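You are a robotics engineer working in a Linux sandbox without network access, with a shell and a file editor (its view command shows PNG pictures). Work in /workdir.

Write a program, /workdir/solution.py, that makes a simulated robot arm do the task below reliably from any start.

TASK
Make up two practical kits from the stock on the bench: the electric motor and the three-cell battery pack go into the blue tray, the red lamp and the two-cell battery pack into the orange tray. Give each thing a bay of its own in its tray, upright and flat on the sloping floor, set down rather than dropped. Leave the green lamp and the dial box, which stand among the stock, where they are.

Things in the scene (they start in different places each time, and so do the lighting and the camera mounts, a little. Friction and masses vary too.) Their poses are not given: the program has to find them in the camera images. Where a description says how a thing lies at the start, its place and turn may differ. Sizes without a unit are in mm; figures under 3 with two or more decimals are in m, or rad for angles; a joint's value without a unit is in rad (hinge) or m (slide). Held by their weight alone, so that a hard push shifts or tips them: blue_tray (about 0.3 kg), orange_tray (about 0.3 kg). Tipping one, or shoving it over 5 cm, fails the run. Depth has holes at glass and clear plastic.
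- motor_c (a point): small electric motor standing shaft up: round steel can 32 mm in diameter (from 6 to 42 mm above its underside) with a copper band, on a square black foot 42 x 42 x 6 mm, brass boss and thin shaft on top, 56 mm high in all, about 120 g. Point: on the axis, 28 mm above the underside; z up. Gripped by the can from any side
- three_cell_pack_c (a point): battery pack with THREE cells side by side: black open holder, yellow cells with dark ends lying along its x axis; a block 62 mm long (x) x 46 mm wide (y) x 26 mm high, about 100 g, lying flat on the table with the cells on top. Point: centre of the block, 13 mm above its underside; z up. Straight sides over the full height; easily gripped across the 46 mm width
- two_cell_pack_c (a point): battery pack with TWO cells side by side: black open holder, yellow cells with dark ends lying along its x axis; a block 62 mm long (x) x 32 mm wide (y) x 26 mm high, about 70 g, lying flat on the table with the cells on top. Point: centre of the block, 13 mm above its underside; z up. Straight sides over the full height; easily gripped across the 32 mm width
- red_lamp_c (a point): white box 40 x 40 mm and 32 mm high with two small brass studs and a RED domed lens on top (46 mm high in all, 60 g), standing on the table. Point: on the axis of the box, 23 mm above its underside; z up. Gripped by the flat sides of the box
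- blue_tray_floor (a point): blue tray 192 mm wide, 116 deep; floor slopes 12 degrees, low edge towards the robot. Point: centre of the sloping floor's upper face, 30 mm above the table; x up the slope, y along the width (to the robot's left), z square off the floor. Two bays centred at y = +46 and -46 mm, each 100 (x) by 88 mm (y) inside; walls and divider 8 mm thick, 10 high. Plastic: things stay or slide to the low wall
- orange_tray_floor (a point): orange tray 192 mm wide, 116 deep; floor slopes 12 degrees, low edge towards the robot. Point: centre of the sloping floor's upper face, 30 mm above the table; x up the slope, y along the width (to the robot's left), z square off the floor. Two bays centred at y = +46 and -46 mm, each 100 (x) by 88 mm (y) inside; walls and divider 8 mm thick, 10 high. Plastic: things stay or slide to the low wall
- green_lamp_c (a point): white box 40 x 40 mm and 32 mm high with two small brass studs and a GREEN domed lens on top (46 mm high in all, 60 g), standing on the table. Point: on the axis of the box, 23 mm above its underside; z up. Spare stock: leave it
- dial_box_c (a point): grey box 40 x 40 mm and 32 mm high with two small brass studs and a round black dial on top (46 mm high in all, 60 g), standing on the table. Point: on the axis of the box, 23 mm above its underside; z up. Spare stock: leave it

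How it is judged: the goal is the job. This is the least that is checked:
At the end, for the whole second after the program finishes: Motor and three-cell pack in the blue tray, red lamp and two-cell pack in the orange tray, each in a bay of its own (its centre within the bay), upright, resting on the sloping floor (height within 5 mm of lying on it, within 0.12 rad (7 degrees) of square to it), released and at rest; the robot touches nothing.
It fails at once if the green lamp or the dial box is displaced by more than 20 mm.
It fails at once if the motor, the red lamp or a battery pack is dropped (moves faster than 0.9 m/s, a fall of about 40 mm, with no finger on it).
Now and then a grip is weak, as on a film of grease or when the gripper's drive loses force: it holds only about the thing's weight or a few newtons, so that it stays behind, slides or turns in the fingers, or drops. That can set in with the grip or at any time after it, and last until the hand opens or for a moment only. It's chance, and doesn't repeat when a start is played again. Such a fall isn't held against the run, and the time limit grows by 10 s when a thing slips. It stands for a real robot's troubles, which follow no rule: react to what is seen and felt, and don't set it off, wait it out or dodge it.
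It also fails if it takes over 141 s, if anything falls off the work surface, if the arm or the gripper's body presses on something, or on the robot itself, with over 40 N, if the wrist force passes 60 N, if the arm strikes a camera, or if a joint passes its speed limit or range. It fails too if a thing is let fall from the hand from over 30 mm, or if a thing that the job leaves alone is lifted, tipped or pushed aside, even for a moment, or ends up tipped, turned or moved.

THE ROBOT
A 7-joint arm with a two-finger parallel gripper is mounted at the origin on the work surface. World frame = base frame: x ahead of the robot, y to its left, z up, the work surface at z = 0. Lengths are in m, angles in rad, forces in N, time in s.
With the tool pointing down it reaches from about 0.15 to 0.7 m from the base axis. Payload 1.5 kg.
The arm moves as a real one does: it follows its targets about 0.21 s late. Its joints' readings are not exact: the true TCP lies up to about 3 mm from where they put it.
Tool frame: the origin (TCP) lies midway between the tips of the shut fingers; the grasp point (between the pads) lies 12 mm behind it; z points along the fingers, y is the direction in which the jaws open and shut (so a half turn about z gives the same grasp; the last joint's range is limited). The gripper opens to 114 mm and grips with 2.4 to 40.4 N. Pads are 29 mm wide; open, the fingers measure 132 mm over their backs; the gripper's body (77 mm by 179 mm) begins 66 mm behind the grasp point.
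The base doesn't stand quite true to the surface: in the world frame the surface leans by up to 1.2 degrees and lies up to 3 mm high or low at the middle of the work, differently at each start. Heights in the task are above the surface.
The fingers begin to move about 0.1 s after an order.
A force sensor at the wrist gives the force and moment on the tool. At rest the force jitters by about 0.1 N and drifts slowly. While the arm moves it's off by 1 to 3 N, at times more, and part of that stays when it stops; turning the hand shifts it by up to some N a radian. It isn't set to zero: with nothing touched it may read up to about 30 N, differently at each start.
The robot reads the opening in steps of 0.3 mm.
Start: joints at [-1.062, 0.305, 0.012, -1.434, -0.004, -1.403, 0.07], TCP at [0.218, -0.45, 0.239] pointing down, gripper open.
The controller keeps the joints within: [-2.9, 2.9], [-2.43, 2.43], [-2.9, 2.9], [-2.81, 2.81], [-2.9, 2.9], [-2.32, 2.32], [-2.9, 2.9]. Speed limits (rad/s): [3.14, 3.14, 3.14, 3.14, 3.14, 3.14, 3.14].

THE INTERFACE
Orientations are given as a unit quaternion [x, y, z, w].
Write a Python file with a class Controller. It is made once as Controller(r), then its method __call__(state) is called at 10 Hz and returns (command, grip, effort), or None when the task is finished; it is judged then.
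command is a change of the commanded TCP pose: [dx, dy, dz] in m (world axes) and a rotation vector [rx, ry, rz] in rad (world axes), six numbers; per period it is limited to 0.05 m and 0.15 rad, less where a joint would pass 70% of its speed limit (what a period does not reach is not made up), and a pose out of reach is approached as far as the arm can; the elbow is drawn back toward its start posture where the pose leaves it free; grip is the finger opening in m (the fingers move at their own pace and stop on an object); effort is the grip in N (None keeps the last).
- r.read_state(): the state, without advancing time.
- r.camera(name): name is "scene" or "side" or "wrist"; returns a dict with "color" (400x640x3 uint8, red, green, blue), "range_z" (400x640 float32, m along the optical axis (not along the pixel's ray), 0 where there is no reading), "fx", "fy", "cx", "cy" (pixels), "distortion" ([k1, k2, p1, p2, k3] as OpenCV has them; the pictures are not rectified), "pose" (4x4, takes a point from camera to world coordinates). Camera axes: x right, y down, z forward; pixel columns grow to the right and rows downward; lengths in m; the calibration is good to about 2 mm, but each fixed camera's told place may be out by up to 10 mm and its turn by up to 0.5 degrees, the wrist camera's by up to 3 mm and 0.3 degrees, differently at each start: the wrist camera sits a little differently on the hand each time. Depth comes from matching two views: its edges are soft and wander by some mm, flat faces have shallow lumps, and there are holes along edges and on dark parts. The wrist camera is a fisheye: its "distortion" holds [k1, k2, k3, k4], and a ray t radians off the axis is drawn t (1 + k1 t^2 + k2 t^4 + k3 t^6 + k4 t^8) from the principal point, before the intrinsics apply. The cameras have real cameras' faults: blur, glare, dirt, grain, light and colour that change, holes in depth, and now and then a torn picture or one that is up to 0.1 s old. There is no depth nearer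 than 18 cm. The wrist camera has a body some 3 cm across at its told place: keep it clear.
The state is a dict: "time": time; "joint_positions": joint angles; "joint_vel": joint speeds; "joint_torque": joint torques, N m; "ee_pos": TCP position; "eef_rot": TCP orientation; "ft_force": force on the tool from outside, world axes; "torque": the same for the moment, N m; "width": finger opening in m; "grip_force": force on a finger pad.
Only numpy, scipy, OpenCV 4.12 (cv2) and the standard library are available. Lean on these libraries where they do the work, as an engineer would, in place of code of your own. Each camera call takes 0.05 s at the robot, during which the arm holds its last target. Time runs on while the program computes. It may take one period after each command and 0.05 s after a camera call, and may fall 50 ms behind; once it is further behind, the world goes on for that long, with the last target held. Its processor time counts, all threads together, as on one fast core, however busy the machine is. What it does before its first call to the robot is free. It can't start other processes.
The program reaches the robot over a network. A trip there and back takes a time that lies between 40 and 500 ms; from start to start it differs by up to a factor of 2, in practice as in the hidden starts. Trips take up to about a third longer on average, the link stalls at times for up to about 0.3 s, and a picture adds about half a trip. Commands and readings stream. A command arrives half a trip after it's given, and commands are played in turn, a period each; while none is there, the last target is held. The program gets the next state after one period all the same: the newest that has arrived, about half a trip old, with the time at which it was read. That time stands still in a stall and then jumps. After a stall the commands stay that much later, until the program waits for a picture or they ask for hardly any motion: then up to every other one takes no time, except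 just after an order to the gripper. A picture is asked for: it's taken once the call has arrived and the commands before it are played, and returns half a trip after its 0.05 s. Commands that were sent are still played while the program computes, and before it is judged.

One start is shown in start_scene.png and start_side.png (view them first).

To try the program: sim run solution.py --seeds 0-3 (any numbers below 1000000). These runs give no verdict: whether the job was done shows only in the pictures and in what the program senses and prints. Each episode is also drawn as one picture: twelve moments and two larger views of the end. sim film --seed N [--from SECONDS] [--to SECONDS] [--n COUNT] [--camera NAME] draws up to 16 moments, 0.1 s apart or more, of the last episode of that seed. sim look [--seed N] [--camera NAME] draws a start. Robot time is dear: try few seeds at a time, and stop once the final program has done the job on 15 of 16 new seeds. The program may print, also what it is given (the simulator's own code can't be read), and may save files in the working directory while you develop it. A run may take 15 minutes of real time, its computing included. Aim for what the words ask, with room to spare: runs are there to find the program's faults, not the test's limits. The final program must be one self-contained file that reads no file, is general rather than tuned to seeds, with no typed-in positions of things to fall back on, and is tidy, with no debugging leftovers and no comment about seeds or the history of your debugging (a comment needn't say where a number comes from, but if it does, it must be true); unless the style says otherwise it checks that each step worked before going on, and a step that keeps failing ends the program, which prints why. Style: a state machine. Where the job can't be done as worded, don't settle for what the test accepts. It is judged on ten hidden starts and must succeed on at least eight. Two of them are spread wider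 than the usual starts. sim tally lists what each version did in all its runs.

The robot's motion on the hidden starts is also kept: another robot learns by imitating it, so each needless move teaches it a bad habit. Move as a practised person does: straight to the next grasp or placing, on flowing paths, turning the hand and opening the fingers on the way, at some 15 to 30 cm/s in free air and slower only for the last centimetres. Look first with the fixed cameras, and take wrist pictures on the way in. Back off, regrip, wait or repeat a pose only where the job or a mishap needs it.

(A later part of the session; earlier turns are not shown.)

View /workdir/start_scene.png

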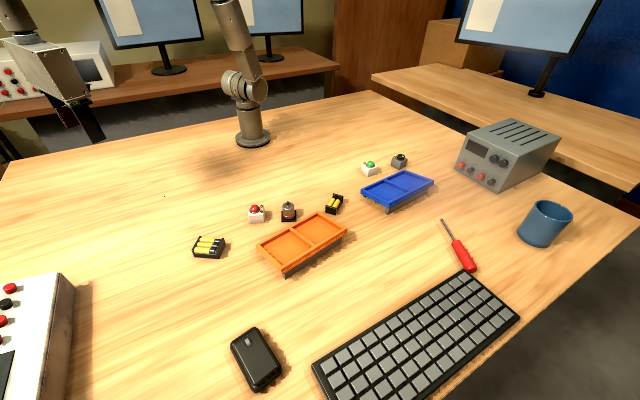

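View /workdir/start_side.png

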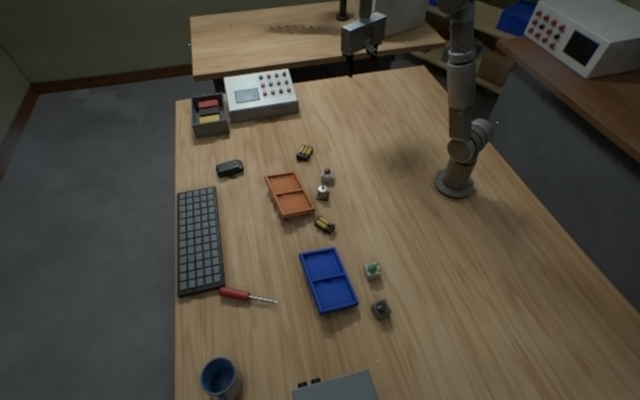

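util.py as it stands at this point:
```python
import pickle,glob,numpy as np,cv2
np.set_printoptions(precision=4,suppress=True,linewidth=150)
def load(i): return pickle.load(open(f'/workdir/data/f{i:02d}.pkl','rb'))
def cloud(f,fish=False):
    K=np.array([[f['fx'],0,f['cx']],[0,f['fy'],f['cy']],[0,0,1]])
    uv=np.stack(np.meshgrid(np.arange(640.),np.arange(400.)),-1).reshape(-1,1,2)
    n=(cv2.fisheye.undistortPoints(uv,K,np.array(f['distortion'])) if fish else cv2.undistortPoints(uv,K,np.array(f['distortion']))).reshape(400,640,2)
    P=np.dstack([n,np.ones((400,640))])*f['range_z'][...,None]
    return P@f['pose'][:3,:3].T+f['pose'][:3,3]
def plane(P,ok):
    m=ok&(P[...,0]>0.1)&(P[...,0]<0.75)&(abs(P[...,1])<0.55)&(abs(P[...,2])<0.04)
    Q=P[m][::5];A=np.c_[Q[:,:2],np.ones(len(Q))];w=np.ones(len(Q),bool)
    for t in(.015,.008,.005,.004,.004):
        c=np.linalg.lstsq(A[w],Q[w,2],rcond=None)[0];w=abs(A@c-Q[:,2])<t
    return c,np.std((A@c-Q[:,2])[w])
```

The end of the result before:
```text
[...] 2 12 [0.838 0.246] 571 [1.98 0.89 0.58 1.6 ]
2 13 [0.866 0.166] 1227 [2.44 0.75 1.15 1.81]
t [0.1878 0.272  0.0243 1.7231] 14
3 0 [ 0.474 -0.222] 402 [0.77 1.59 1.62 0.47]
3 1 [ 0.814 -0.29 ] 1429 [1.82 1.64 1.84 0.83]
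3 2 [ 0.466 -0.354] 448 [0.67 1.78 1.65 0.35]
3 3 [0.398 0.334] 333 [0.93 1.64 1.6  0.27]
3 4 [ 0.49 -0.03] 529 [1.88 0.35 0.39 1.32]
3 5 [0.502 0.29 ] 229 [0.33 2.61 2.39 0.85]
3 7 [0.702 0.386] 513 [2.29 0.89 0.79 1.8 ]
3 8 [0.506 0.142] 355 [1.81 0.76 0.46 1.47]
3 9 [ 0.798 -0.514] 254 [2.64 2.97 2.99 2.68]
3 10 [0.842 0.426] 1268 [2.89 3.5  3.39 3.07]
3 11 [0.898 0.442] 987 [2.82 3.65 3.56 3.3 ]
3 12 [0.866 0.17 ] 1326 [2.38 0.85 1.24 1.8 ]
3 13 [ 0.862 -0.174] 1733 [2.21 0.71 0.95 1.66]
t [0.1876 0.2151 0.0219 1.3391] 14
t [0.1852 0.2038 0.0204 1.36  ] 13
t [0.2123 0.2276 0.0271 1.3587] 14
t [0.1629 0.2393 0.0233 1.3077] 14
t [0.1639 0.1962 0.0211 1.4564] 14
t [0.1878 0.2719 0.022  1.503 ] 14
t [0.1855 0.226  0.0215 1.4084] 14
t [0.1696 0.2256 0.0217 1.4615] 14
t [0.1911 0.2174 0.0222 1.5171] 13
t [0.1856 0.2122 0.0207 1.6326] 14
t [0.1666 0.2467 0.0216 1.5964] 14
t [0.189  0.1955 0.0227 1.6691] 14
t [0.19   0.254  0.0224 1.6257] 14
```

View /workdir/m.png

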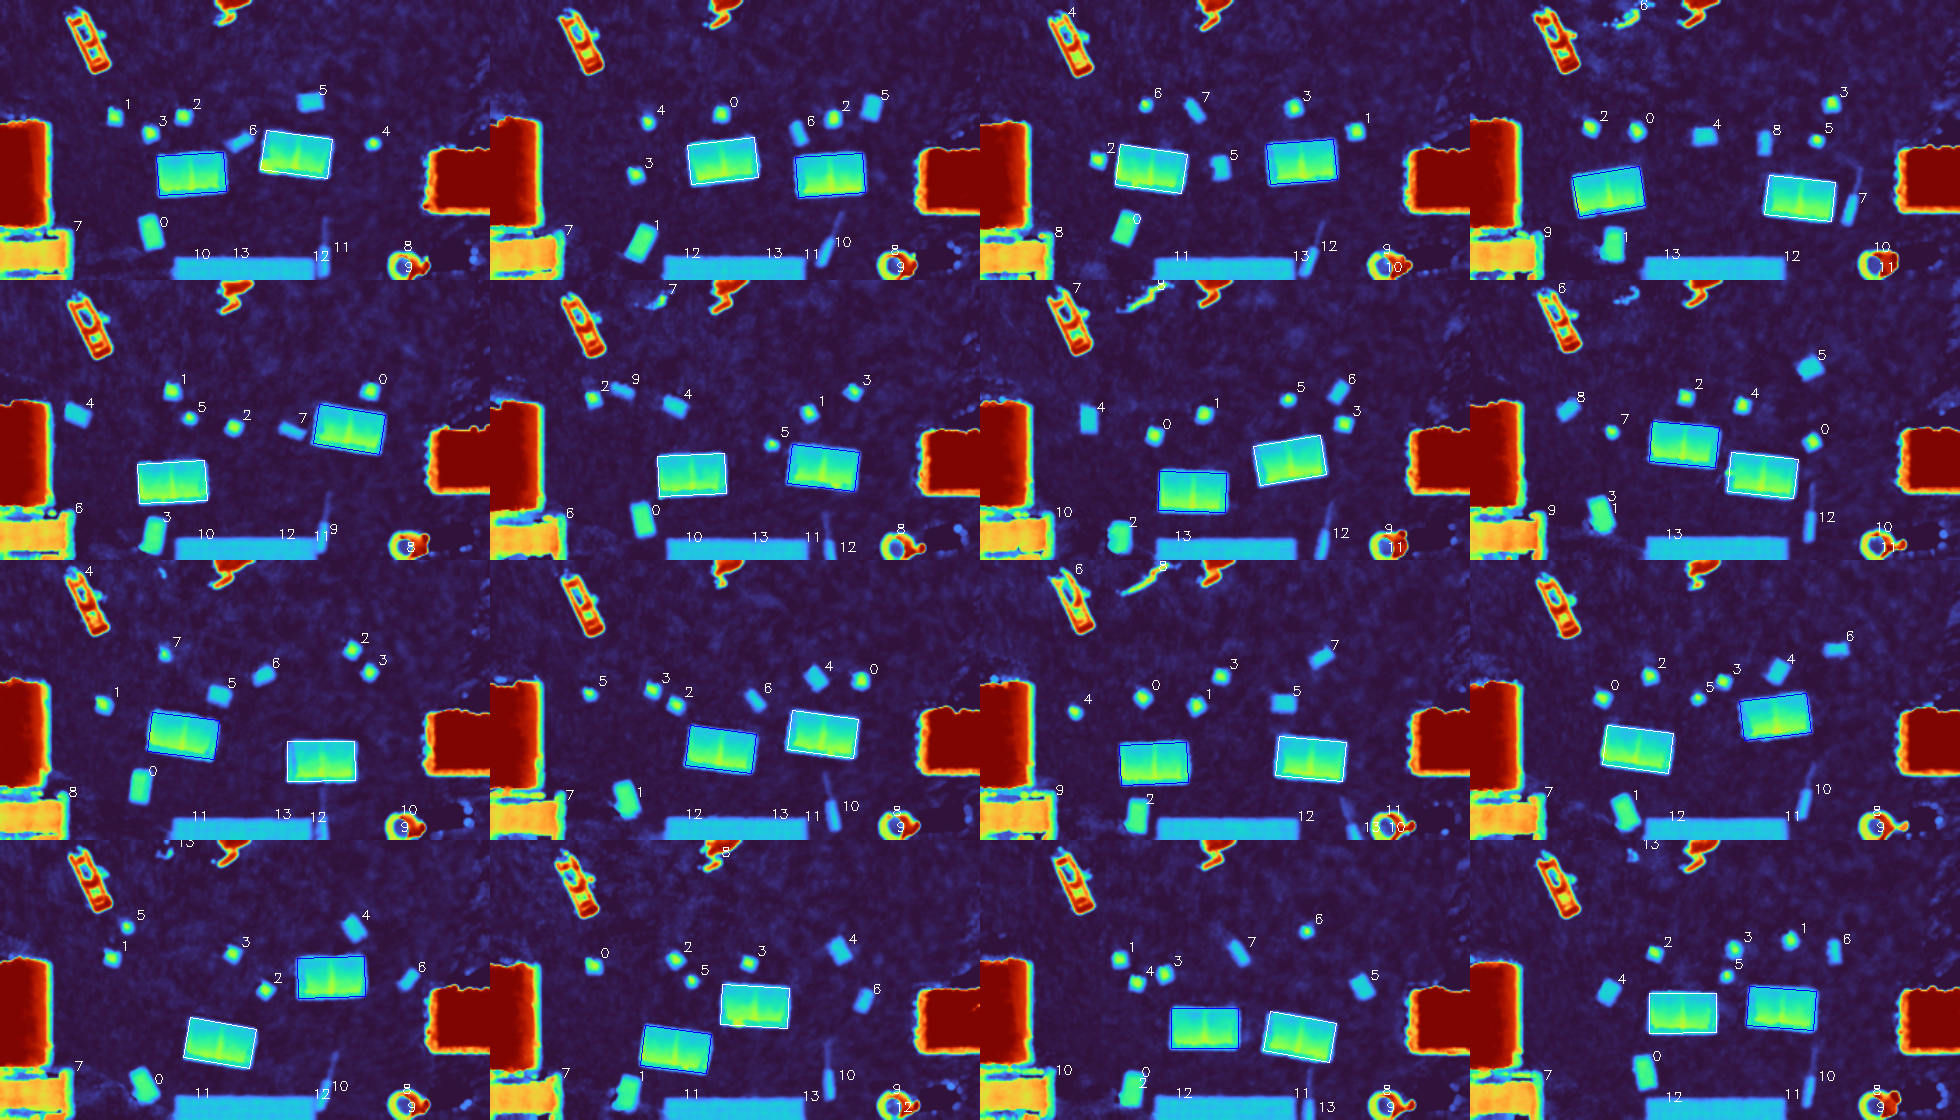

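```bash
cd /workdir; cat > t2.py <<'E'
from util import *
import time
exec(open('p1.py').read()+open('p2.py').read())
rows=[]
def feat(p,t,T):
    q=local(T,p);r=np.hypot(q[:,0],q[:,1])
    m=(p[:,2]>.028)&(r<.022)
    if m.sum()<5: return np.zeros(3)
    return np.array([np.percentile(t[m,0]-t[m,1],90),np.percentile(t[m,0]-t[m,1],10),np.percentile(t[m].mean(1),70)])
for i in range(16):
    d=load(i);cl=[Cloud(n,f) for n,f in d['frames'][:2]]
    tr=find_trays(cl);B=find_bumps(cl,tr.values())
    for k,b in enumerate(B):
        if not .25<np.hypot(*b)<.8: continue
        p=Patch(cl,b,.045,tr.values())
        if p.count<20: continue
        r=[p.fit_upright(s) for s in(MOTOR,PACK3,PACK2,KNOB_BOX)];s=np.array([x[0] for x in r]);j=s.argmin()
        if s[j]>1.2: continue
        rows.append((j,i,b,s,np.percentile(p.solid[:,2],90),np.hstack([feat(*v,r[j][1]) for v in p.views]),[np.percentile(t[:,1]-t[:,2],80) for _,t in p.views]))
for r in sorted(rows,key=lambda r:(r[0],r[1])): print(r[0],r[1],r[2].round(2),r[3].round(2),'%.3f'%r[4],r[5].round(2) if r[0] in(0,3) else '',np.round(r[6],2))
for fn in sorted(glob.glob('sv/*')):
    log,fr=pickle.load(open(fn,'rb'));cl=[Cloud(n,f) for n,f,_,_ in fr[:2]];tr=find_trays(cl);B=[]
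    for b in find_bumps(cl,tr.values()):
        p=Patch(cl,b,.045,tr.values())
        if p.count<20 or not .25<np.hypot(*b)<.75: continue
        S=(MOTOR,PACK3,PACK2,KNOB_BOX);r=[p.fit_upright(s) for s in S];j=np.argmin([x[0] for x in r]);B.append(Thing(j,S[j],r[j][1]))
    W=[(Cloud(n,f),tag) for n,f,tag,_ in fr if n=='wrist']
    for t in B+list(tr.values()):
        yaw=lambda T:np.arctan2(-T[0,1],T[1,1])
        print(t.name,t.centre,'%.3f'%yaw(t.T))
        for c,tag in W:
            if apart(c.eye,t.centre)>.25: continue
            t0=time.process_time()
            if t.shape is TRAY:
                s,T=fit_tray(c,t.T,B);ex=''
            else:
                p=Patch([c],t.centre,.055,[o for o in B+list(tr.values()) if o is not t])
                if p.count<20: continue
                s,T=p.fit_upright(t.shape);ex=(p.count,np.round([p.fit_upright(x)[0] for x in S],2),feat(*p.views[0],T).round(2))
            print('    ',tag,'%.2f'%s,(T[:3,3]-t.centre)*1000,'%.3f'%yaw(T),'z %.4f'%(c.plane@[*t.centre[:2],1]),'d %.2f'%apart(c.eye,t.centre),ex,'%.3f'%(time.process_time()-t0))
E
OMP_NUM_THREADS=1 OPENBLAS_NUM_THREADS=1 python3 t2.py
```

```text
0 0 [0.51 0.37] [0.3  2.8  2.41 0.91] 0.044 [-0.05 -0.22 -0.26 -0.1  -0.16 -0.17] [-0.05 -0.11]
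0 1 [ 0.45 -0.25] [0.32 2.51 2.14 0.76] 0.043 [ 0.05 -0.28 -0.31 -0.04 -0.13 -0.24] [ 0.25 -0.01]
0 2 [ 0.4  -0.23] [0.32 1.99 2.01 0.96] 0.043 [ 0.19 -0.08 -0.75  0.08 -0.02 -0.26] [ 0.74 -0.03]
0 3 [0.5  0.29] [0.33 2.61 2.39 0.85] 0.045 [ 0.13 -0.08 -0.61  0.09 -0.14  0.03] [0.11 0.01]
0 4 [ 0.5  -0.16] [0.47 2.19 2.12 1.  ] 0.043 [ 0.29 -0.04 -0.49  0.03 -0.08 -0.41] [ 0.23 -0.05]
0 5 [0.57 0.11] [0.4  2.6  2.28 1.07] 0.044 [ 0.18 -0.09 -0.48 -0.04 -0.13 -0.22] [ 0.25 -0.09]
0 6 [0.44 0.18] [0.33 2.52 2.13 0.95] 0.043 [ 0.2  -0.1  -0.3   0.1  -0.08 -0.26] [ 0.06 -0.05]
0 7 [ 0.53 -0.29] [0.28 2.21 2.09 1.03] 0.044 [ 0.1  -0.29 -0.26 -0.09 -0.15 -0.16] [ 0.49 -0.08]
0 8 [ 0.37 -0.23] [0.63 2.33 1.76 1.02] 0.042 [ 0.21 -0.04 -0.18 -0.04 -0.09  0.19] [ 0.11 -0.06]
0 9 [ 0.48 -0.41] [0.31 2.45 1.99 0.95] 0.042 [ 0.21 -0.23 -1.03 -0.03 -0.09 -0.31] [ 0.43 -0.02]
0 10 [ 0.53 -0.43] [0.2  2.25 2.36 0.97] 0.044 [ 0.09 -0.27 -0.47 -0.02 -0.09 -0.38] [ 0.29 -0.09]
0 11 [ 0.5  -0.05] [0.31 2.79 2.39 1.08] 0.044 [ 0.   -0.21  0.13 -0.07 -0.11  0.53] [ 0.   -0.04]
0 12 [ 0.35 -0.33] [0.43 2.09 2.04 0.99] 0.043 [-0.03 -0.27 -0.3  -0.08 -0.12 -0.21] [ 0.23 -0.06]
0 13 [ 0.51 -0.12] [0.27 2.14 1.91 0.84] 0.043 [ 0.08 -0.21  0.07  0.01 -0.1  -0.18] [ 0.11 -0.07]
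0 14 [0.36 0.23] [0.39 2.31 1.88 1.  ] 0.044 [ 0.03 -0.03 -0.68 -0.03 -0.11  0.02] [ 0.2  -0.04]
0 15 [0.49 0.03] [0.4  2.51 2.1  0.81] 0.044 [ 0.13 -0.11 -0.74 -0.01 -0.07 -0.23] [ 0.41 -0.05]
1 0 [0.39 0.19] [1.95 0.36 0.41 1.5 ] 0.026  [0.32 0.39]
1 1 [0.41 0.39] [2.07 0.41 0.69 1.45] 0.025  [0.34 0.37]
1 2 [ 0.58 -0.01] [2.07 0.32 0.68 1.39] 0.026  [0.79 0.19]
1 3 [ 0.49 -0.03] [1.88 0.35 0.39 1.32] 0.027  [0.41 0.6 ]
1 4 [ 0.49 -0.48] [2.04 0.32 0.44 1.33] 0.026  [0.89 0.26]
1 6 [ 0.5  -0.39] [2.07 0.43 0.55 1.48] 0.026  [0.46 0.34]
1 7 [0.35 0.27] [1.97 0.34 0.62 1.32] 0.026  [0.52 0.27]
1 8 [ 0.49 -0.07] [1.81 0.37 0.51 1.22] 0.027  [0.63 0.16]
1 9 [0.44 0.23] [1.86 0.5  0.57 1.26] 0.026  [0.84 0.36]
1 10 [0.51 0.17] [2.04 0.41 0.55 1.49] 0.025  [0.54 0.29]
1 11 [0.42 0.18] [2.06 0.43 0.64 1.46] 0.026  [0.41 0.42]
1 12 [0.35 0.31] [1.91 0.44 0.69 1.34] 0.027  [0.56 0.38]
1 13 [0.42 0.3 ] [2.03 0.46 0.63 1.45] 0.026  [0.63 0.31]
1 14 [0.52 0.39] [2.03 0.37 0.65 1.42] 0.026  [0.49 0.44]
1 15 [ 0.53 -0.3 ] [1.96 0.4  0.49 1.48] 0.026  [1.01 0.27]
2 0 [ 0.51 -0.01] [1.94 0.59 0.43 1.52] 0.026  [0.35 0.31]
2 1 [0.48 0.18] [1.7  0.73 0.37 1.43] 0.026  [0.32 0.32]
2 2 [ 0.41 -0.09] [1.76 0.6  0.47 1.44] 0.026  [1.1  0.34]
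2 3 [0.51 0.14] [1.81 0.76 0.46 1.47] 0.024  [0.36 0.57]
2 4 [0.53 0.13] [1.76 0.76 0.44 1.5 ] 0.025  [0.63 0.45]
2 5 [ 0.46 -0.17] [1.85 0.43 0.41 1.33] 0.027  [0.84 0.32]
2 5 [ 0.42 -0.32] [1.72 0.75 0.66 1.44] 0.026  [0.82 0.19]
2 6 [0.42 0.33] [1.7 0.6 0.4 1.4] 0.026  [0.48 0.49]
2 7 [ 0.47 -0.42] [1.72 0.45 0.38 1.5 ] 0.026  [0.84 0.21]
2 8 [0.43 0.05] [1.71 0.44 0.34 1.24] 0.027  [0.7  0.18]
2 9 [0.5  0.06] [1.63 0.75 0.44 1.31] 0.026  [0.75 0.3 ]
2 10 [0.38 0.28] [1.84 0.51 0.36 1.49] 0.026  [0.37 0.23]
2 11 [0.35 0.35] [1.84 0.66 0.49 1.55] 0.025  [0.47 0.39]
2 12 [0.5  0.47] [1.73 0.68 0.4  1.52] 0.026  [0.47 0.36]
2 13 [0.56 0.37] [1.8  0.78 0.49 1.45] 0.025  [0.48 0.4 ]
2 14 [0.43 0.04] [1.9  0.77 0.5  1.5 ] 0.027  [0.57 0.37]
2 15 [0.42 0.34] [1.74 0.72 0.47 1.41] 0.027  [0.9  0.33]
3 0 [ 0.43 -0.37] [0.71 1.8  1.64 0.6 ] 0.043 [-0.21 -1.56 -0.08 -0.17 -0.39 -0.09] [ 0.27 -0.03]
3 0 [ 0.43 -0.17] [0.94 1.53 1.53 0.37] 0.039 [ 1.3  -0.23 -0.19  0.3  -0.12  0.05] [-0.04 -0.13]
3 0 [ 0.48 -0.27] [0.68 1.59 1.62 0.34] 0.043 [-0.05 -0.28 -0.92 -0.09 -0.21 -0.43] [-0.03 -0.13]
3 1 [ 0.43 -0.04] [0.8  1.63 1.55 0.49] 0.041 [-0.05 -0.63 -0.07 -0.17 -0.44  0.1 ] [-0.01 -0.05]
3 1 [0.44 0.28] [0.86 1.87 1.9  0.46] 0.045 [ 0.03 -0.14 -0.36 -0.05 -0.19 -0.48] [-0.14 -0.08]
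3 1 [ 0.6  -0.28] [0.77 1.8  1.8  0.41] 0.042 [ 0.96 -0.26  0.07  0.25 -0.13  0.18] [-0.11 -0.14]
3 2 [0.47 0.37] [0.88 1.96 1.98 0.41] 0.043 [ 0.17 -0.17 -0.57  0.   -0.07 -0.45] [ 0.99 -0.06]
3 2 [ 0.56 -0.36] [0.65 1.77 1.75 0.38] 0.042 [ 2.14 -0.23 -0.14  0.28 -0.06  0.15] [-0.06 -0.15]
3 2 [0.41 0.2 ] [0.96 1.65 1.68 0.49] 0.041 [-0.08 -1.32 -0.18 -0.07 -0.38 -0.03] [0.11 0.01]
3 3 [ 0.47 -0.22] [0.77 1.59 1.62 0.47] 0.042 [-0.03 -0.59  0.1  -0.12 -0.32  0.06] [ 0.06 -0.05]
3 3 [ 0.47 -0.35] [0.67 1.78 1.65 0.35] 0.042 [ 0.38 -0.14 -0.31  0.11 -0.03 -0.69] [-0.1   0.07]
3 3 [0.4  0.33] [0.93 1.64 1.6  0.27] 0.041 [ 1.13 -0.13 -0.22  0.56 -0.1  -0.03] [-0.08 -0.06]
3 4 [0.42 0.36] [0.91 2.01 2.03 0.43] 0.042 [ 2.3   0.22 -0.68 -0.05 -0.15 -0.53] [ 0.03 -0.13]
3 4 [ 0.42 -0.21] [0.88 1.71 1.71 0.53] 0.041 [-0.13 -0.74 -0.2  -0.15 -0.38 -0.14] [0.28 0.  ]
3 4 [ 0.52 -0.03] [0.71 1.98 1.96 0.42] 0.041 [ 1.44 -0.2  -0.12  0.42 -0.1   0.01] [-0.13 -0.15]
3 5 [0.48 0.21] [0.8  1.83 1.6  0.54] 0.042 [ 1.89  0.09 -0.88 -0.09 -0.21 -0.41] [ 0.23 -0.13]
3 5 [ 0.44 -0.41] [0.81 1.66 1.6  0.49] 0.040 [ 1.55 -0.23 -0.01  0.2  -0.13  0.04] [-0.22 -0.18]
3 5 [0.42 0.34] [0.78 1.86 1.79 0.65] 0.042 [ 0.07 -0.19  0.09 -0.19 -0.57  0.05] [-0.14 -0.07]
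3 6 [ 0.55 -0.2 ] [0.93 1.84 1.87 0.28] 0.042 [ 0.63 -0.18 -0.05  0.32 -0.09 -0.04] [-0.03 -0.12]
3 6 [ 0.49 -0.06] [0.88 1.88 1.87 0.43] 0.042 [-0.1  -0.79 -0.15 -0.16 -0.42  0.01] [ 0.05 -0.01]
3 6 [0.51 0.34] [0.91 1.82 1.79 0.49] 0.042 [ 0.06 -0.26 -0.66 -0.01 -0.09 -0.43] [ 0.08 -0.1 ]
3 7 [0.56 0.28] [0.86 1.88 1.87 0.3 ] 0.042 [ 1.45 -0.16  0.01  0.31 -0.13  0.01] [-0.06 -0.13]
3 7 [ 0.43 -0.08] [0.75 1.71 1.72 0.49] 0.042 [-0.14 -1.18 -0.36 -0.15 -0.43 -0.  ] [ 0.31 -0.01]
3 7 [0.46 0.08] [0.73 1.88 1.81 0.43] 0.044 [ 0.5  -0.12 -1.04 -0.07 -0.19 -0.37] [ 0.34 -0.13]
3 8 [ 0.51 -0.4 ] [0.74 1.69 1.69 0.4 ] 0.042 [ 0.17 -0.52 -0.04 -0.12 -0.3  -0.06] [ 0.18 -0.04]
3 8 [0.36 0.31] [0.83 1.86 1.81 0.41] 0.042 [ 0.92 -0.16 -0.17  0.31 -0.08 -0.13] [-0.11 -0.05]
3 8 [0.42 0.36] [0.67 1.98 1.83 0.5 ] 0.043 [ 0.48 -0.22 -0.9  -0.1  -0.18 -0.51] [-0.18 -0.08]
3 9 [0.45 0.36] [0.85 1.92 1.93 0.48] 0.043 [-0.18 -1.27  0.13 -0.15 -0.55  0.02] [-0.08 -0.02]
3 9 [ 0.51 -0.17] [0.8  1.9  1.7  0.43] 0.042 [ 1.35 -0.32  0.2   0.3  -0.12  0.18] [-0.34 -0.16]
3 9 [ 0.47 -0.23] [0.67 1.84 1.71 0.49] 0.043 [-0.08 -0.46 -0.75 -0.08 -0.19 -0.43] [-0.34 -0.08]
3 10 [ 0.49 -0.23] [0.78 1.58 1.57 0.34] 0.042 [-0.13 -1.07 -0.01 -0.13 -0.34  0.03] [ 0.11 -0.09]
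3 10 [ 0.52 -0.08] [0.87 1.58 1.63 0.31] 0.042 [ 0.48 -0.2  -0.63 -0.07 -0.17 -0.5 ] [ 0.03 -0.11]
3 10 [ 0.43 -0.01] [0.83 1.68 1.59 0.47] 0.040 [ 1.33 -0.19 -0.21  0.3  -0.09 -0.04] [-0.01 -0.14]
3 11 [ 0.49 -0.32] [0.77 1.66 1.65 0.35] 0.041 [ 0.95 -0.15  0.21  0.11 -0.05  0.03] [-0.14 -0.06]
3 11 [ 0.43 -0.19] [0.77 1.83 1.8  0.55] 0.043 [-0.04 -0.15 -0.54 -0.09 -0.21 -0.56] [-0.19 -0.04]
3 11 [0.45 0.03] [0.69 1.82 1.66 0.32] 0.040 [-0.21 -0.82 -0.05 -0.1  -0.51 -0.09] [0.18 0.01]
3 12 [ 0.44 -0.38] [0.71 1.64 1.74 0.6 ] 0.042 [-0.18 -1.12  0.17 -0.17 -0.4   0.1 ] [ 0.09 -0.1 ]
3 12 [0.53 0.06] [0.9  1.83 1.73 0.44] 0.042 [ 1.32 -0.25  0.03  0.36 -0.1   0.1 ] [-0.13 -0.19]
3 12 [ 0.43 -0.03] [0.75 1.71 1.73 0.44] 0.041 [ 1.05 -0.15 -1.21 -0.08 -0.22 -0.4 ] [ 0.06 -0.14]
3 13 [ 0.46 -0.41] [0.72 1.65 1.84 0.44] 0.042 [ 1.17 -0.23 -0.36  0.25 -0.04 -0.18] [-0.09 -0.08]
3 13 [ 0.44 -0.17] [0.74 1.7  1.58 0.5 ] 0.043 [ 0.38 -0.07 -0.65  0.15  0.01 -0.57] [-0.01 -0.05]
3 13 [0.45 0.04] [0.7  2.03 1.97 0.58] 0.043 [ 0.   -0.9  -0.26 -0.14 -0.34  0.  ] [ 0.2  -0.02]
3 14 [ 0.44 -0.3 ] [0.8  1.65 1.72 0.47] 0.042 [-0.22 -1.3   0.25 -0.11 -0.3   0.01] [ 0.28 -0.05]
3 14 [ 0.48 -0.17] [0.77 1.64 1.55 0.43] 0.041 [ 1.21 -0.24  0.35  0.08 -0.04  0.06] [-0.31 -0.06]
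3 14 [ 0.51 -0.25] [0.59 1.95 1.83 0.48] 0.043 [-0.21 -0.33 -0.55 -0.01 -0.04 -0.22] [-0.39 -0.01]
3 15 [0.39 0.22] [0.79 1.7  1.57 0.52] 0.040 [ 1.34 -0.24  0.29  0.42 -0.07  0.02] [-0.34 -0.13]
3 15 [ 0.43 -0.17] [0.6  1.95 1.86 0.58] 0.041 [-0.19 -1.04  0.25 -0.1  -0.37 -0.06] [ 0.33 -0.02]
3 15 [0.41 0.06] [0.72 1.52 1.31 0.5 ] 0.039 [-0.07 -0.33 -0.76 -0.09 -0.19 -0.5 ] [-0.06 -0.11]
3 [0.4831 0.2141 0.023 ] -2.649
     arrive 0.84 [ -6.2712 -12.2431   0.    ] 1.190 z 0.0032 d 0.23 (253, array([1.38, 3.01, 3.02, 0.84]), array([-0.13, -0.29, -0.3 ])) 0.123
     still 0.42 [-8.2773 -9.8247  0.    ] 0.371 z 0.0032 d 0.22 (239, array([1.4 , 3.03, 3.04, 0.42]), array([-0.09, -0.29, -0.26])) 0.142
     arrive 0.49 [-10.6363  -7.0107   0.    ] 0.359 z 0.0026 d 0.11 (315, array([1.32, 3.89, 3.87, 0.49]), array([-0.12, -0.28, -0.29])) 0.128
     still 0.53 [-10.422   -7.0518   0.    ] 0.369 z 0.0026 d 0.11 (312, array([1.32, 4.01, 3.96, 0.53]), array([-0.13, -0.27, -0.26])) 0.115
     arrive 0.61 [-8.2249 -3.7208  0.    ] -0.913 z 0.0026 d 0.11 (362, array([1.26, 3.69, 3.58, 0.61]), array([-0.13, -0.24, -0.45])) 0.118
     still 0.65 [-5.7743 -5.6807  0.    ] -1.193 z 0.0026 d 0.13 (364, array([1.24, 3.67, 3.32, 0.65]), array([-0.15, -0.23, -0.46])) 0.195
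3 [ 0.4378 -0.4044  0.023 ] -2.709
     arrive 0.53 [-0.0352 -9.0794  0.    ] -2.706 z -0.0057 d 0.10 (266, array([1.44, 4.01, 3.97, 0.53]), array([ 0.94, -0.3 ,  0.15])) 0.104
     still 0.54 [ 0.2791 -9.3002  0.    ] -2.737 z -0.0058 d 0.11 (280, array([1.53, 4.04, 3.98, 0.54]), array([ 0.81, -0.31,  0.17])) 0.120
3 [0.4219 0.3404 0.023 ] -1.535
     arrive 0.33 [-2.0852 -6.4536  0.    ] -2.082 z 0.0040 d 0.07 (418, array([1.14, 3.92, 3.91, 0.33]), array([-0.09, -0.9 ,  0.13])) 0.154
     still 0.40 [-2.8148 -6.2512  0.    ] -1.896 z 0.0039 d 0.07 (421, array([1.19, 3.85, 3.88, 0.4 ]), array([-0.05, -0.89, -0.05])) 0.132
2 [ 0.4643 -0.1691  0.013 ] 1.112
     arrive 0.83 [ -2.2771 -11.5945   0.    ] 1.148 z -0.0030 d 0.15 (450, array([3.04, 0.59, 0.83, 2.43]), array([0., 0., 0.])) 0.099
     still 0.81 [ -1.6635 -12.2687   0.    ] 1.135 z -0.0030 d 0.14 (482, array([3.01, 0.56, 0.81, 2.36]), array([0., 0., 0.])) 0.096
     arrive 0.75 [-5.0339 -7.951   0.    ] 1.169 z -0.0024 d 0.15 (401, array([2.95, 0.89, 0.75, 2.33]), array([0., 0., 0.])) 0.114
     still 0.77 [-4.4524 -7.7218  0.    ] 1.185 z -0.0024 d 0.17 (379, array([3.05, 0.55, 0.77, 2.5 ]), array([0., 0., 0.])) 0.110
     arrive 0.68 [-0.321  6.888  0.   ] 2.721 z -0.0028 d 0.14 (128, array([2.32, 0.49, 0.68, 1.52]), array([0., 0., 0.])) 0.181
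     still 0.64 [ 3.9343 -8.9621  0.    ] 1.310 z -0.0027 d 0.14 (213, array([2.82, 0.55, 0.64, 2.53]), array([0., 0., 0.])) 0.196
0 [0.5685 0.1073 0.028 ] -0.590
     arrive 0.17 [-0.7823 -8.4012  0.    ] -0.226 z 0.0024 d 0.15 (98, array([0.17, 3.28, 2.9 , 2.14]), array([ 0.02, -0.28,  0.21])) 0.193
     still 0.19 [-0.5606 -8.4007  0.    ] 0.366 z 0.0025 d 0.15 (121, array([0.19, 4.13, 3.86, 2.07]), array([ 0.04, -0.31,  0.14])) 0.159
     arrive 0.80 [-2.9183 -6.1174  0.    ] -0.164 z 0.0016 d 0.09 (183, array([0.8 , 5.47, 5.12, 1.66]), array([ 0.01, -0.22, -0.26])) 0.105
     still 0.60 [-2.7791 -6.1688  0.    ] -0.189 z 0.0016 d 0.10 (185, array([0.6 , 5.37, 4.87, 1.5 ]), array([ 0.02, -0.22, -0.26])) 0.106
     arrive 0.25 [-1.3641 -6.604   0.    ] 0.204 z 0.0016 d 0.23 (164, array([0.25, 3.42, 3.16, 1.96]), array([ 0.01, -0.23, -0.53])) 0.161
     arrive 0.28 [-1.9118 -7.9274  0.    ] -0.079 z 0.0013 d 0.16 (166, array([0.28, 4.19, 3.8 , 1.88]), array([ 0.04, -0.24, -0.41])) 0.158
     still 0.18 [-1.9653 -8.5729  0.    ] 0.008 z 0.0011 d 0.16 (165, array([0.18, 4.03, 3.75, 2.  ]), array([ 0.06, -0.21, -0.49])) 0.152
     arrive 0.18 [ 0.9181 -7.3959  0.    ] -0.082 z 0.0027 d 0.17 (149, array([0.18, 4.25, 3.96, 1.9 ]), array([-0.04, -0.27,  0.31])) 0.148
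     still 0.16 [ 1.4612 -8.2794  0.    ] 0.012 z 0.0027 d 0.17 (161, array([0.16, 4.21, 3.85, 1.92]), array([ 0.  , -0.27,  0.26])) 0.172
2 [ 0.4156 -0.3214  0.013 ] 1.000
     arrive 0.59 [-5.0285 -8.6404  0.    ] 1.300 z -0.0050 d 0.07 (342, array([2.74, 0.84, 0.59, 2.51]), array([0., 0., 0.])) 0.140
     still 0.56 [-3.6085 -4.8807  0.    ] 1.264 z -0.0050 d 0.08 (356, array([2.77, 0.78, 0.56, 2.47]), array([0., 0., 0.])) 0.128
orange tray [ 0.6572 -0.1234  0.03  ] 0.053
     still 0.29 [-1.9178 -8.4428  0.17  ] 0.057 z -0.0012 d 0.25  0.036
     arrive 0.23 [ 0.1133 -7.3252  0.0225] 0.057 z -0.0001 d 0.21  0.061
     still 0.41 [-0.2952 -0.9202 -0.165 ] 0.057 z -0.0001 d 0.22  0.028
     arrive 0.15 [-2.8642 -8.99   -0.1026] 0.057 z -0.0025 d 0.15  0.034
     still 0.16 [-2.8148 -8.8177 -0.0907] 0.054 z -0.0026 d 0.16  0.038
     arrive 0.21 [ 1.7026 -6.6178 -0.0789] 0.054 z -0.0003 d 0.21  0.046
     still 0.22 [ 2.0183 -6.9824 -0.0011] 0.055 z -0.0003 d 0.22  0.075
blue tray [0.637  0.2529 0.03  ] -0.114
     arrive 0.24 [-6.8085 -4.3209  0.0031] -0.104 z 0.0037 d 0.22  0.043
     still 0.25 [-6.9387 -4.2841  0.0931] -0.105 z 0.0036 d 0.22  0.043
     arrive 0.23 [-5.7175 -4.6607  0.2088] -0.105 z 0.0038 d 0.17  0.055
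     still 0.22 [-5.6015 -4.651   0.1425] -0.104 z 0.0038 d 0.17  0.042
     arrive 0.19 [-6.2127 -6.2221 -0.2079] -0.109 z 0.0034 d 0.01  0.052
     still 0.17 [-6.7068 -6.4643 -0.0824] -0.103 z 0.0032 d 0.02  0.050
3 [0.4182 0.359  0.023 ] -1.788
     arrive 0.64 [ 7.1713 -1.3019  0.    ] 3.003 z -0.0011 d 0.08 (372, array([1.18, 3.96, 3.92, 0.64]), array([-0.03, -0.31, -0.66])) 0.116
     still 0.64 [ 7.3676 -1.0146  0.    ] 3.068 z -0.0011 d 0.08 (375, array([1.15, 3.96, 3.98, 0.64]), array([-0.03, -0.25, -0.64])) 0.114
3 [ 0.4206 -0.2058  0.023 ] -3.085
     arrive 0.50 [ 3.7677 -8.6367  0.    ] 1.120 z -0.0040 d 0.13 (293, array([1.27, 3.87, 3.67, 0.5 ]), array([-0.17, -2.02, -0.15])) 0.125
     still 0.51 [ 3.4748 -8.5232  0.    ] 1.235 z -0.0041 d 0.12 (308, array([1.22, 3.66, 3.64, 0.51]), array([-0.19, -2.04, -0.15])) 0.159
     arrive 0.29 [ 8.7148 -3.1149  0.    ] -1.759 z -0.0045 d 0.20 (38, array([1.12, 2.89, 2.89, 0.29]), array([-0.31, -1.38,  0.26])) 0.186
     still 0.31 [ 4.4098 -4.3615  0.    ] -1.625 z -0.0045 d 0.21 (25, array([0.72, 2.05, 2.08, 0.31]), array([-0.32, -0.52,  0.38])) 0.194
3 [ 0.5221 -0.0301  0.023 ] 2.665
     arrive 0.34 [ 2.4425 -1.0197  0.    ] -0.473 z -0.0010 d 0.05 (334, array([1.28, 4.  , 3.96, 0.34]), array([ 2.21, -0.31, -0.04])) 0.095
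     still 0.34 [ 2.7315 -0.3727  0.    ] -0.532 z -0.0010 d 0.06 (330, array([1.27, 3.91, 3.89, 0.34]), array([ 2.22, -0.3 , -0.07])) 0.122
     arrive 0.35 [ 2.5768 -0.8353  0.    ] -0.488 z -0.0016 d 0.14 (284, array([1.41, 3.65, 3.63, 0.35]), array([ 2.34, -0.29, -0.06])) 0.186
     still 0.33 [ 2.6257 -0.9993  0.    ] -0.488 z -0.0016 d 0.14 (308, array([1.47, 3.37, 3.32, 0.33]), array([ 2.39, -0.29,  0.01])) 0.142
     arrive 0.36 [ 1.5385 -0.3373  0.    ] -0.419 z -0.0010 d 0.05 (283, array([1.22, 4.04, 3.98, 0.36]), array([ 2.19, -0.3 , -0.1 ])) 0.101
     still 0.38 [2.0202 0.1285 0.    ] -0.485 z -0.0011 d 0.06 (273, array([1.24, 4.06, 4.  , 0.38]), array([ 2.23, -0.3 , -0.08])) 0.096
1 [ 0.4859 -0.4764  0.013 ] 1.166
     arrive 0.57 [ 6.0218 -3.2542  0.    ] 1.180 z -0.0047 d 0.16 (395, array([3.05, 0.57, 0.77, 2.55]), array([0., 0., 0.])) 0.116
     still 0.55 [ 6.0091 -3.4507  0.    ] 1.155 z -0.0048 d 0.17 (370, array([3.08, 0.55, 0.76, 2.51]), array([0., 0., 0.])) 0.121
0 [ 0.4923 -0.1574  0.028 ] -1.627
     arrive 0.18 [ 3.7391 -2.5354  0.    ] 0.086 z -0.0021 d 0.16 (176, array([0.18, 4.26, 4.33, 1.74]), array([ 0.45, -0.27,  0.18])) 0.122
     still 0.17 [ 4.8873 -2.4049  0.    ] -0.209 z -0.0022 d 0.15 (186, array([0.17, 4.18, 3.9 , 1.28]), array([ 0.41, -0.27,  0.14])) 0.156
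     arrive 0.20 [ 6.0853 -0.8226  0.    ] 0.201 z -0.0027 d 0.14 (186, array([0.2 , 4.29, 4.24, 1.66]), array([ 0.52, -0.28, -0.19])) 0.122
     still 0.13 [ 6.9562 -0.9577  0.    ] 0.101 z -0.0027 d 0.16 (166, array([0.13, 4.21, 3.86, 1.78]), array([ 0.42, -0.27, -0.15])) 0.139
     arrive 0.16 [ 5.9093 -0.8081  0.    ] 0.122 z -0.0026 d 0.13 (156, array([0.16, 5.15, 4.58, 1.65]), array([ 0.35, -0.27, -0.23])) 0.127
     still 0.20 [ 6.1657 -0.703   0.    ] 0.467 z -0.0026 d 0.13 (151, array([0.2 , 4.76, 4.46, 1.58]), array([ 0.42, -0.26, -0.2 ])) 0.148
2 [0.5289 0.1348 0.013 ] 1.272
     arrive 0.53 [ 6.8302 -2.9278  0.    ] 1.235 z 0.0005 d 0.16 (220, array([2.48, 0.79, 0.53, 2.46]), array([0., 0., 0.])) 0.156
     still 0.50 [ 7.2116 -2.1385  0.    ] 1.239 z 0.0005 d 0.15 (223, array([2.38, 0.85, 0.5 , 2.56]), array([0., 0., 0.])) 0.174
     arrive 0.55 [ 7.1547 -1.7892  0.    ] 1.238 z 0.0001 d 0.06 (349, array([2.77, 0.82, 0.55, 2.52]), array([0., 0., 0.])) 0.109
     still 0.64 [ 7.1072 -1.6562  0.    ] 1.237 z 0.0001 d 0.06 (338, array([2.72, 0.99, 0.64, 2.67]), array([0., 0., 0.])) 0.115
     arrive 0.47 [ 6.6888 -2.422   0.    ] 1.239 z -0.0012 d 0.20 (306, array([3.  , 0.64, 0.47, 2.62]), array([0., 0., 0.])) 0.135
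     still 0.48 [ 7.0926 -2.3624  0.    ] 1.250 z -0.0012 d 0.21 (264, array([3.02, 0.71, 0.48, 2.56]), array([0., 0., 0.])) 0.163
     arrive 0.36 [4.8512 2.4375 0.    ] 1.221 z -0.0005 d 0.17 (83, array([2.37, 0.36, 0.36, 1.54]), array([0., 0., 0.])) 0.183
     arrive 0.58 [ 4.2745 -2.0969  0.    ] 1.130 z 0.0003 d 0.18 (105, array([2.71, 0.97, 0.58, 2.44]), array([0., 0., 0.])) 0.153
     still 0.48 [ 6.001  -2.1511  0.    ] 1.261 z 0.0002 d 0.18 (125, array([2.37, 0.86, 0.48, 2.44]), array([0., 0., 0.])) 0.168
orange tray [ 0.6781 -0.2073  0.03  ] 0.053
     arrive 0.29 [ 4.2182 -2.2136  0.2113] 0.046 z 0.0016 d 0.22  0.036
     still 0.27 [ 4.2063 -1.2753  0.3124] 0.047 z 0.0014 d 0.21  0.029
     arrive 0.45 [ 2.3315 -2.9287  0.1212] 0.057 z 0.0007 d 0.08  0.033
     still 0.47 [ 2.2159 -2.6263  0.0762] 0.054 z 0.0007 d 0.09  0.026
blue tray [0.527  0.2985 0.03  ] -0.164
     arrive 0.17 [ 1.4586 -1.3111  0.0768] -0.143 z 0.0015 d 0.20  0.028
     still 0.17 [ 0.9547 -0.9146 -0.0863] -0.142 z 0.0016 d 0.20  0.058
     arrive 0.24 [ 2.507  -1.313   0.1341] -0.141 z 0.0005 d 0.05  0.033
     still 0.24 [ 2.6297 -1.465   0.1279] -0.145 z 0.0004 d 0.06  0.033
     arrive 0.15 [ 1.7896 -2.7321  0.2386] -0.143 z 0.0007 d 0.13  0.034
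     still 0.15 [ 1.5982 -3.0655  0.2447] -0.141 z 0.0008 d 0.14  0.036
```

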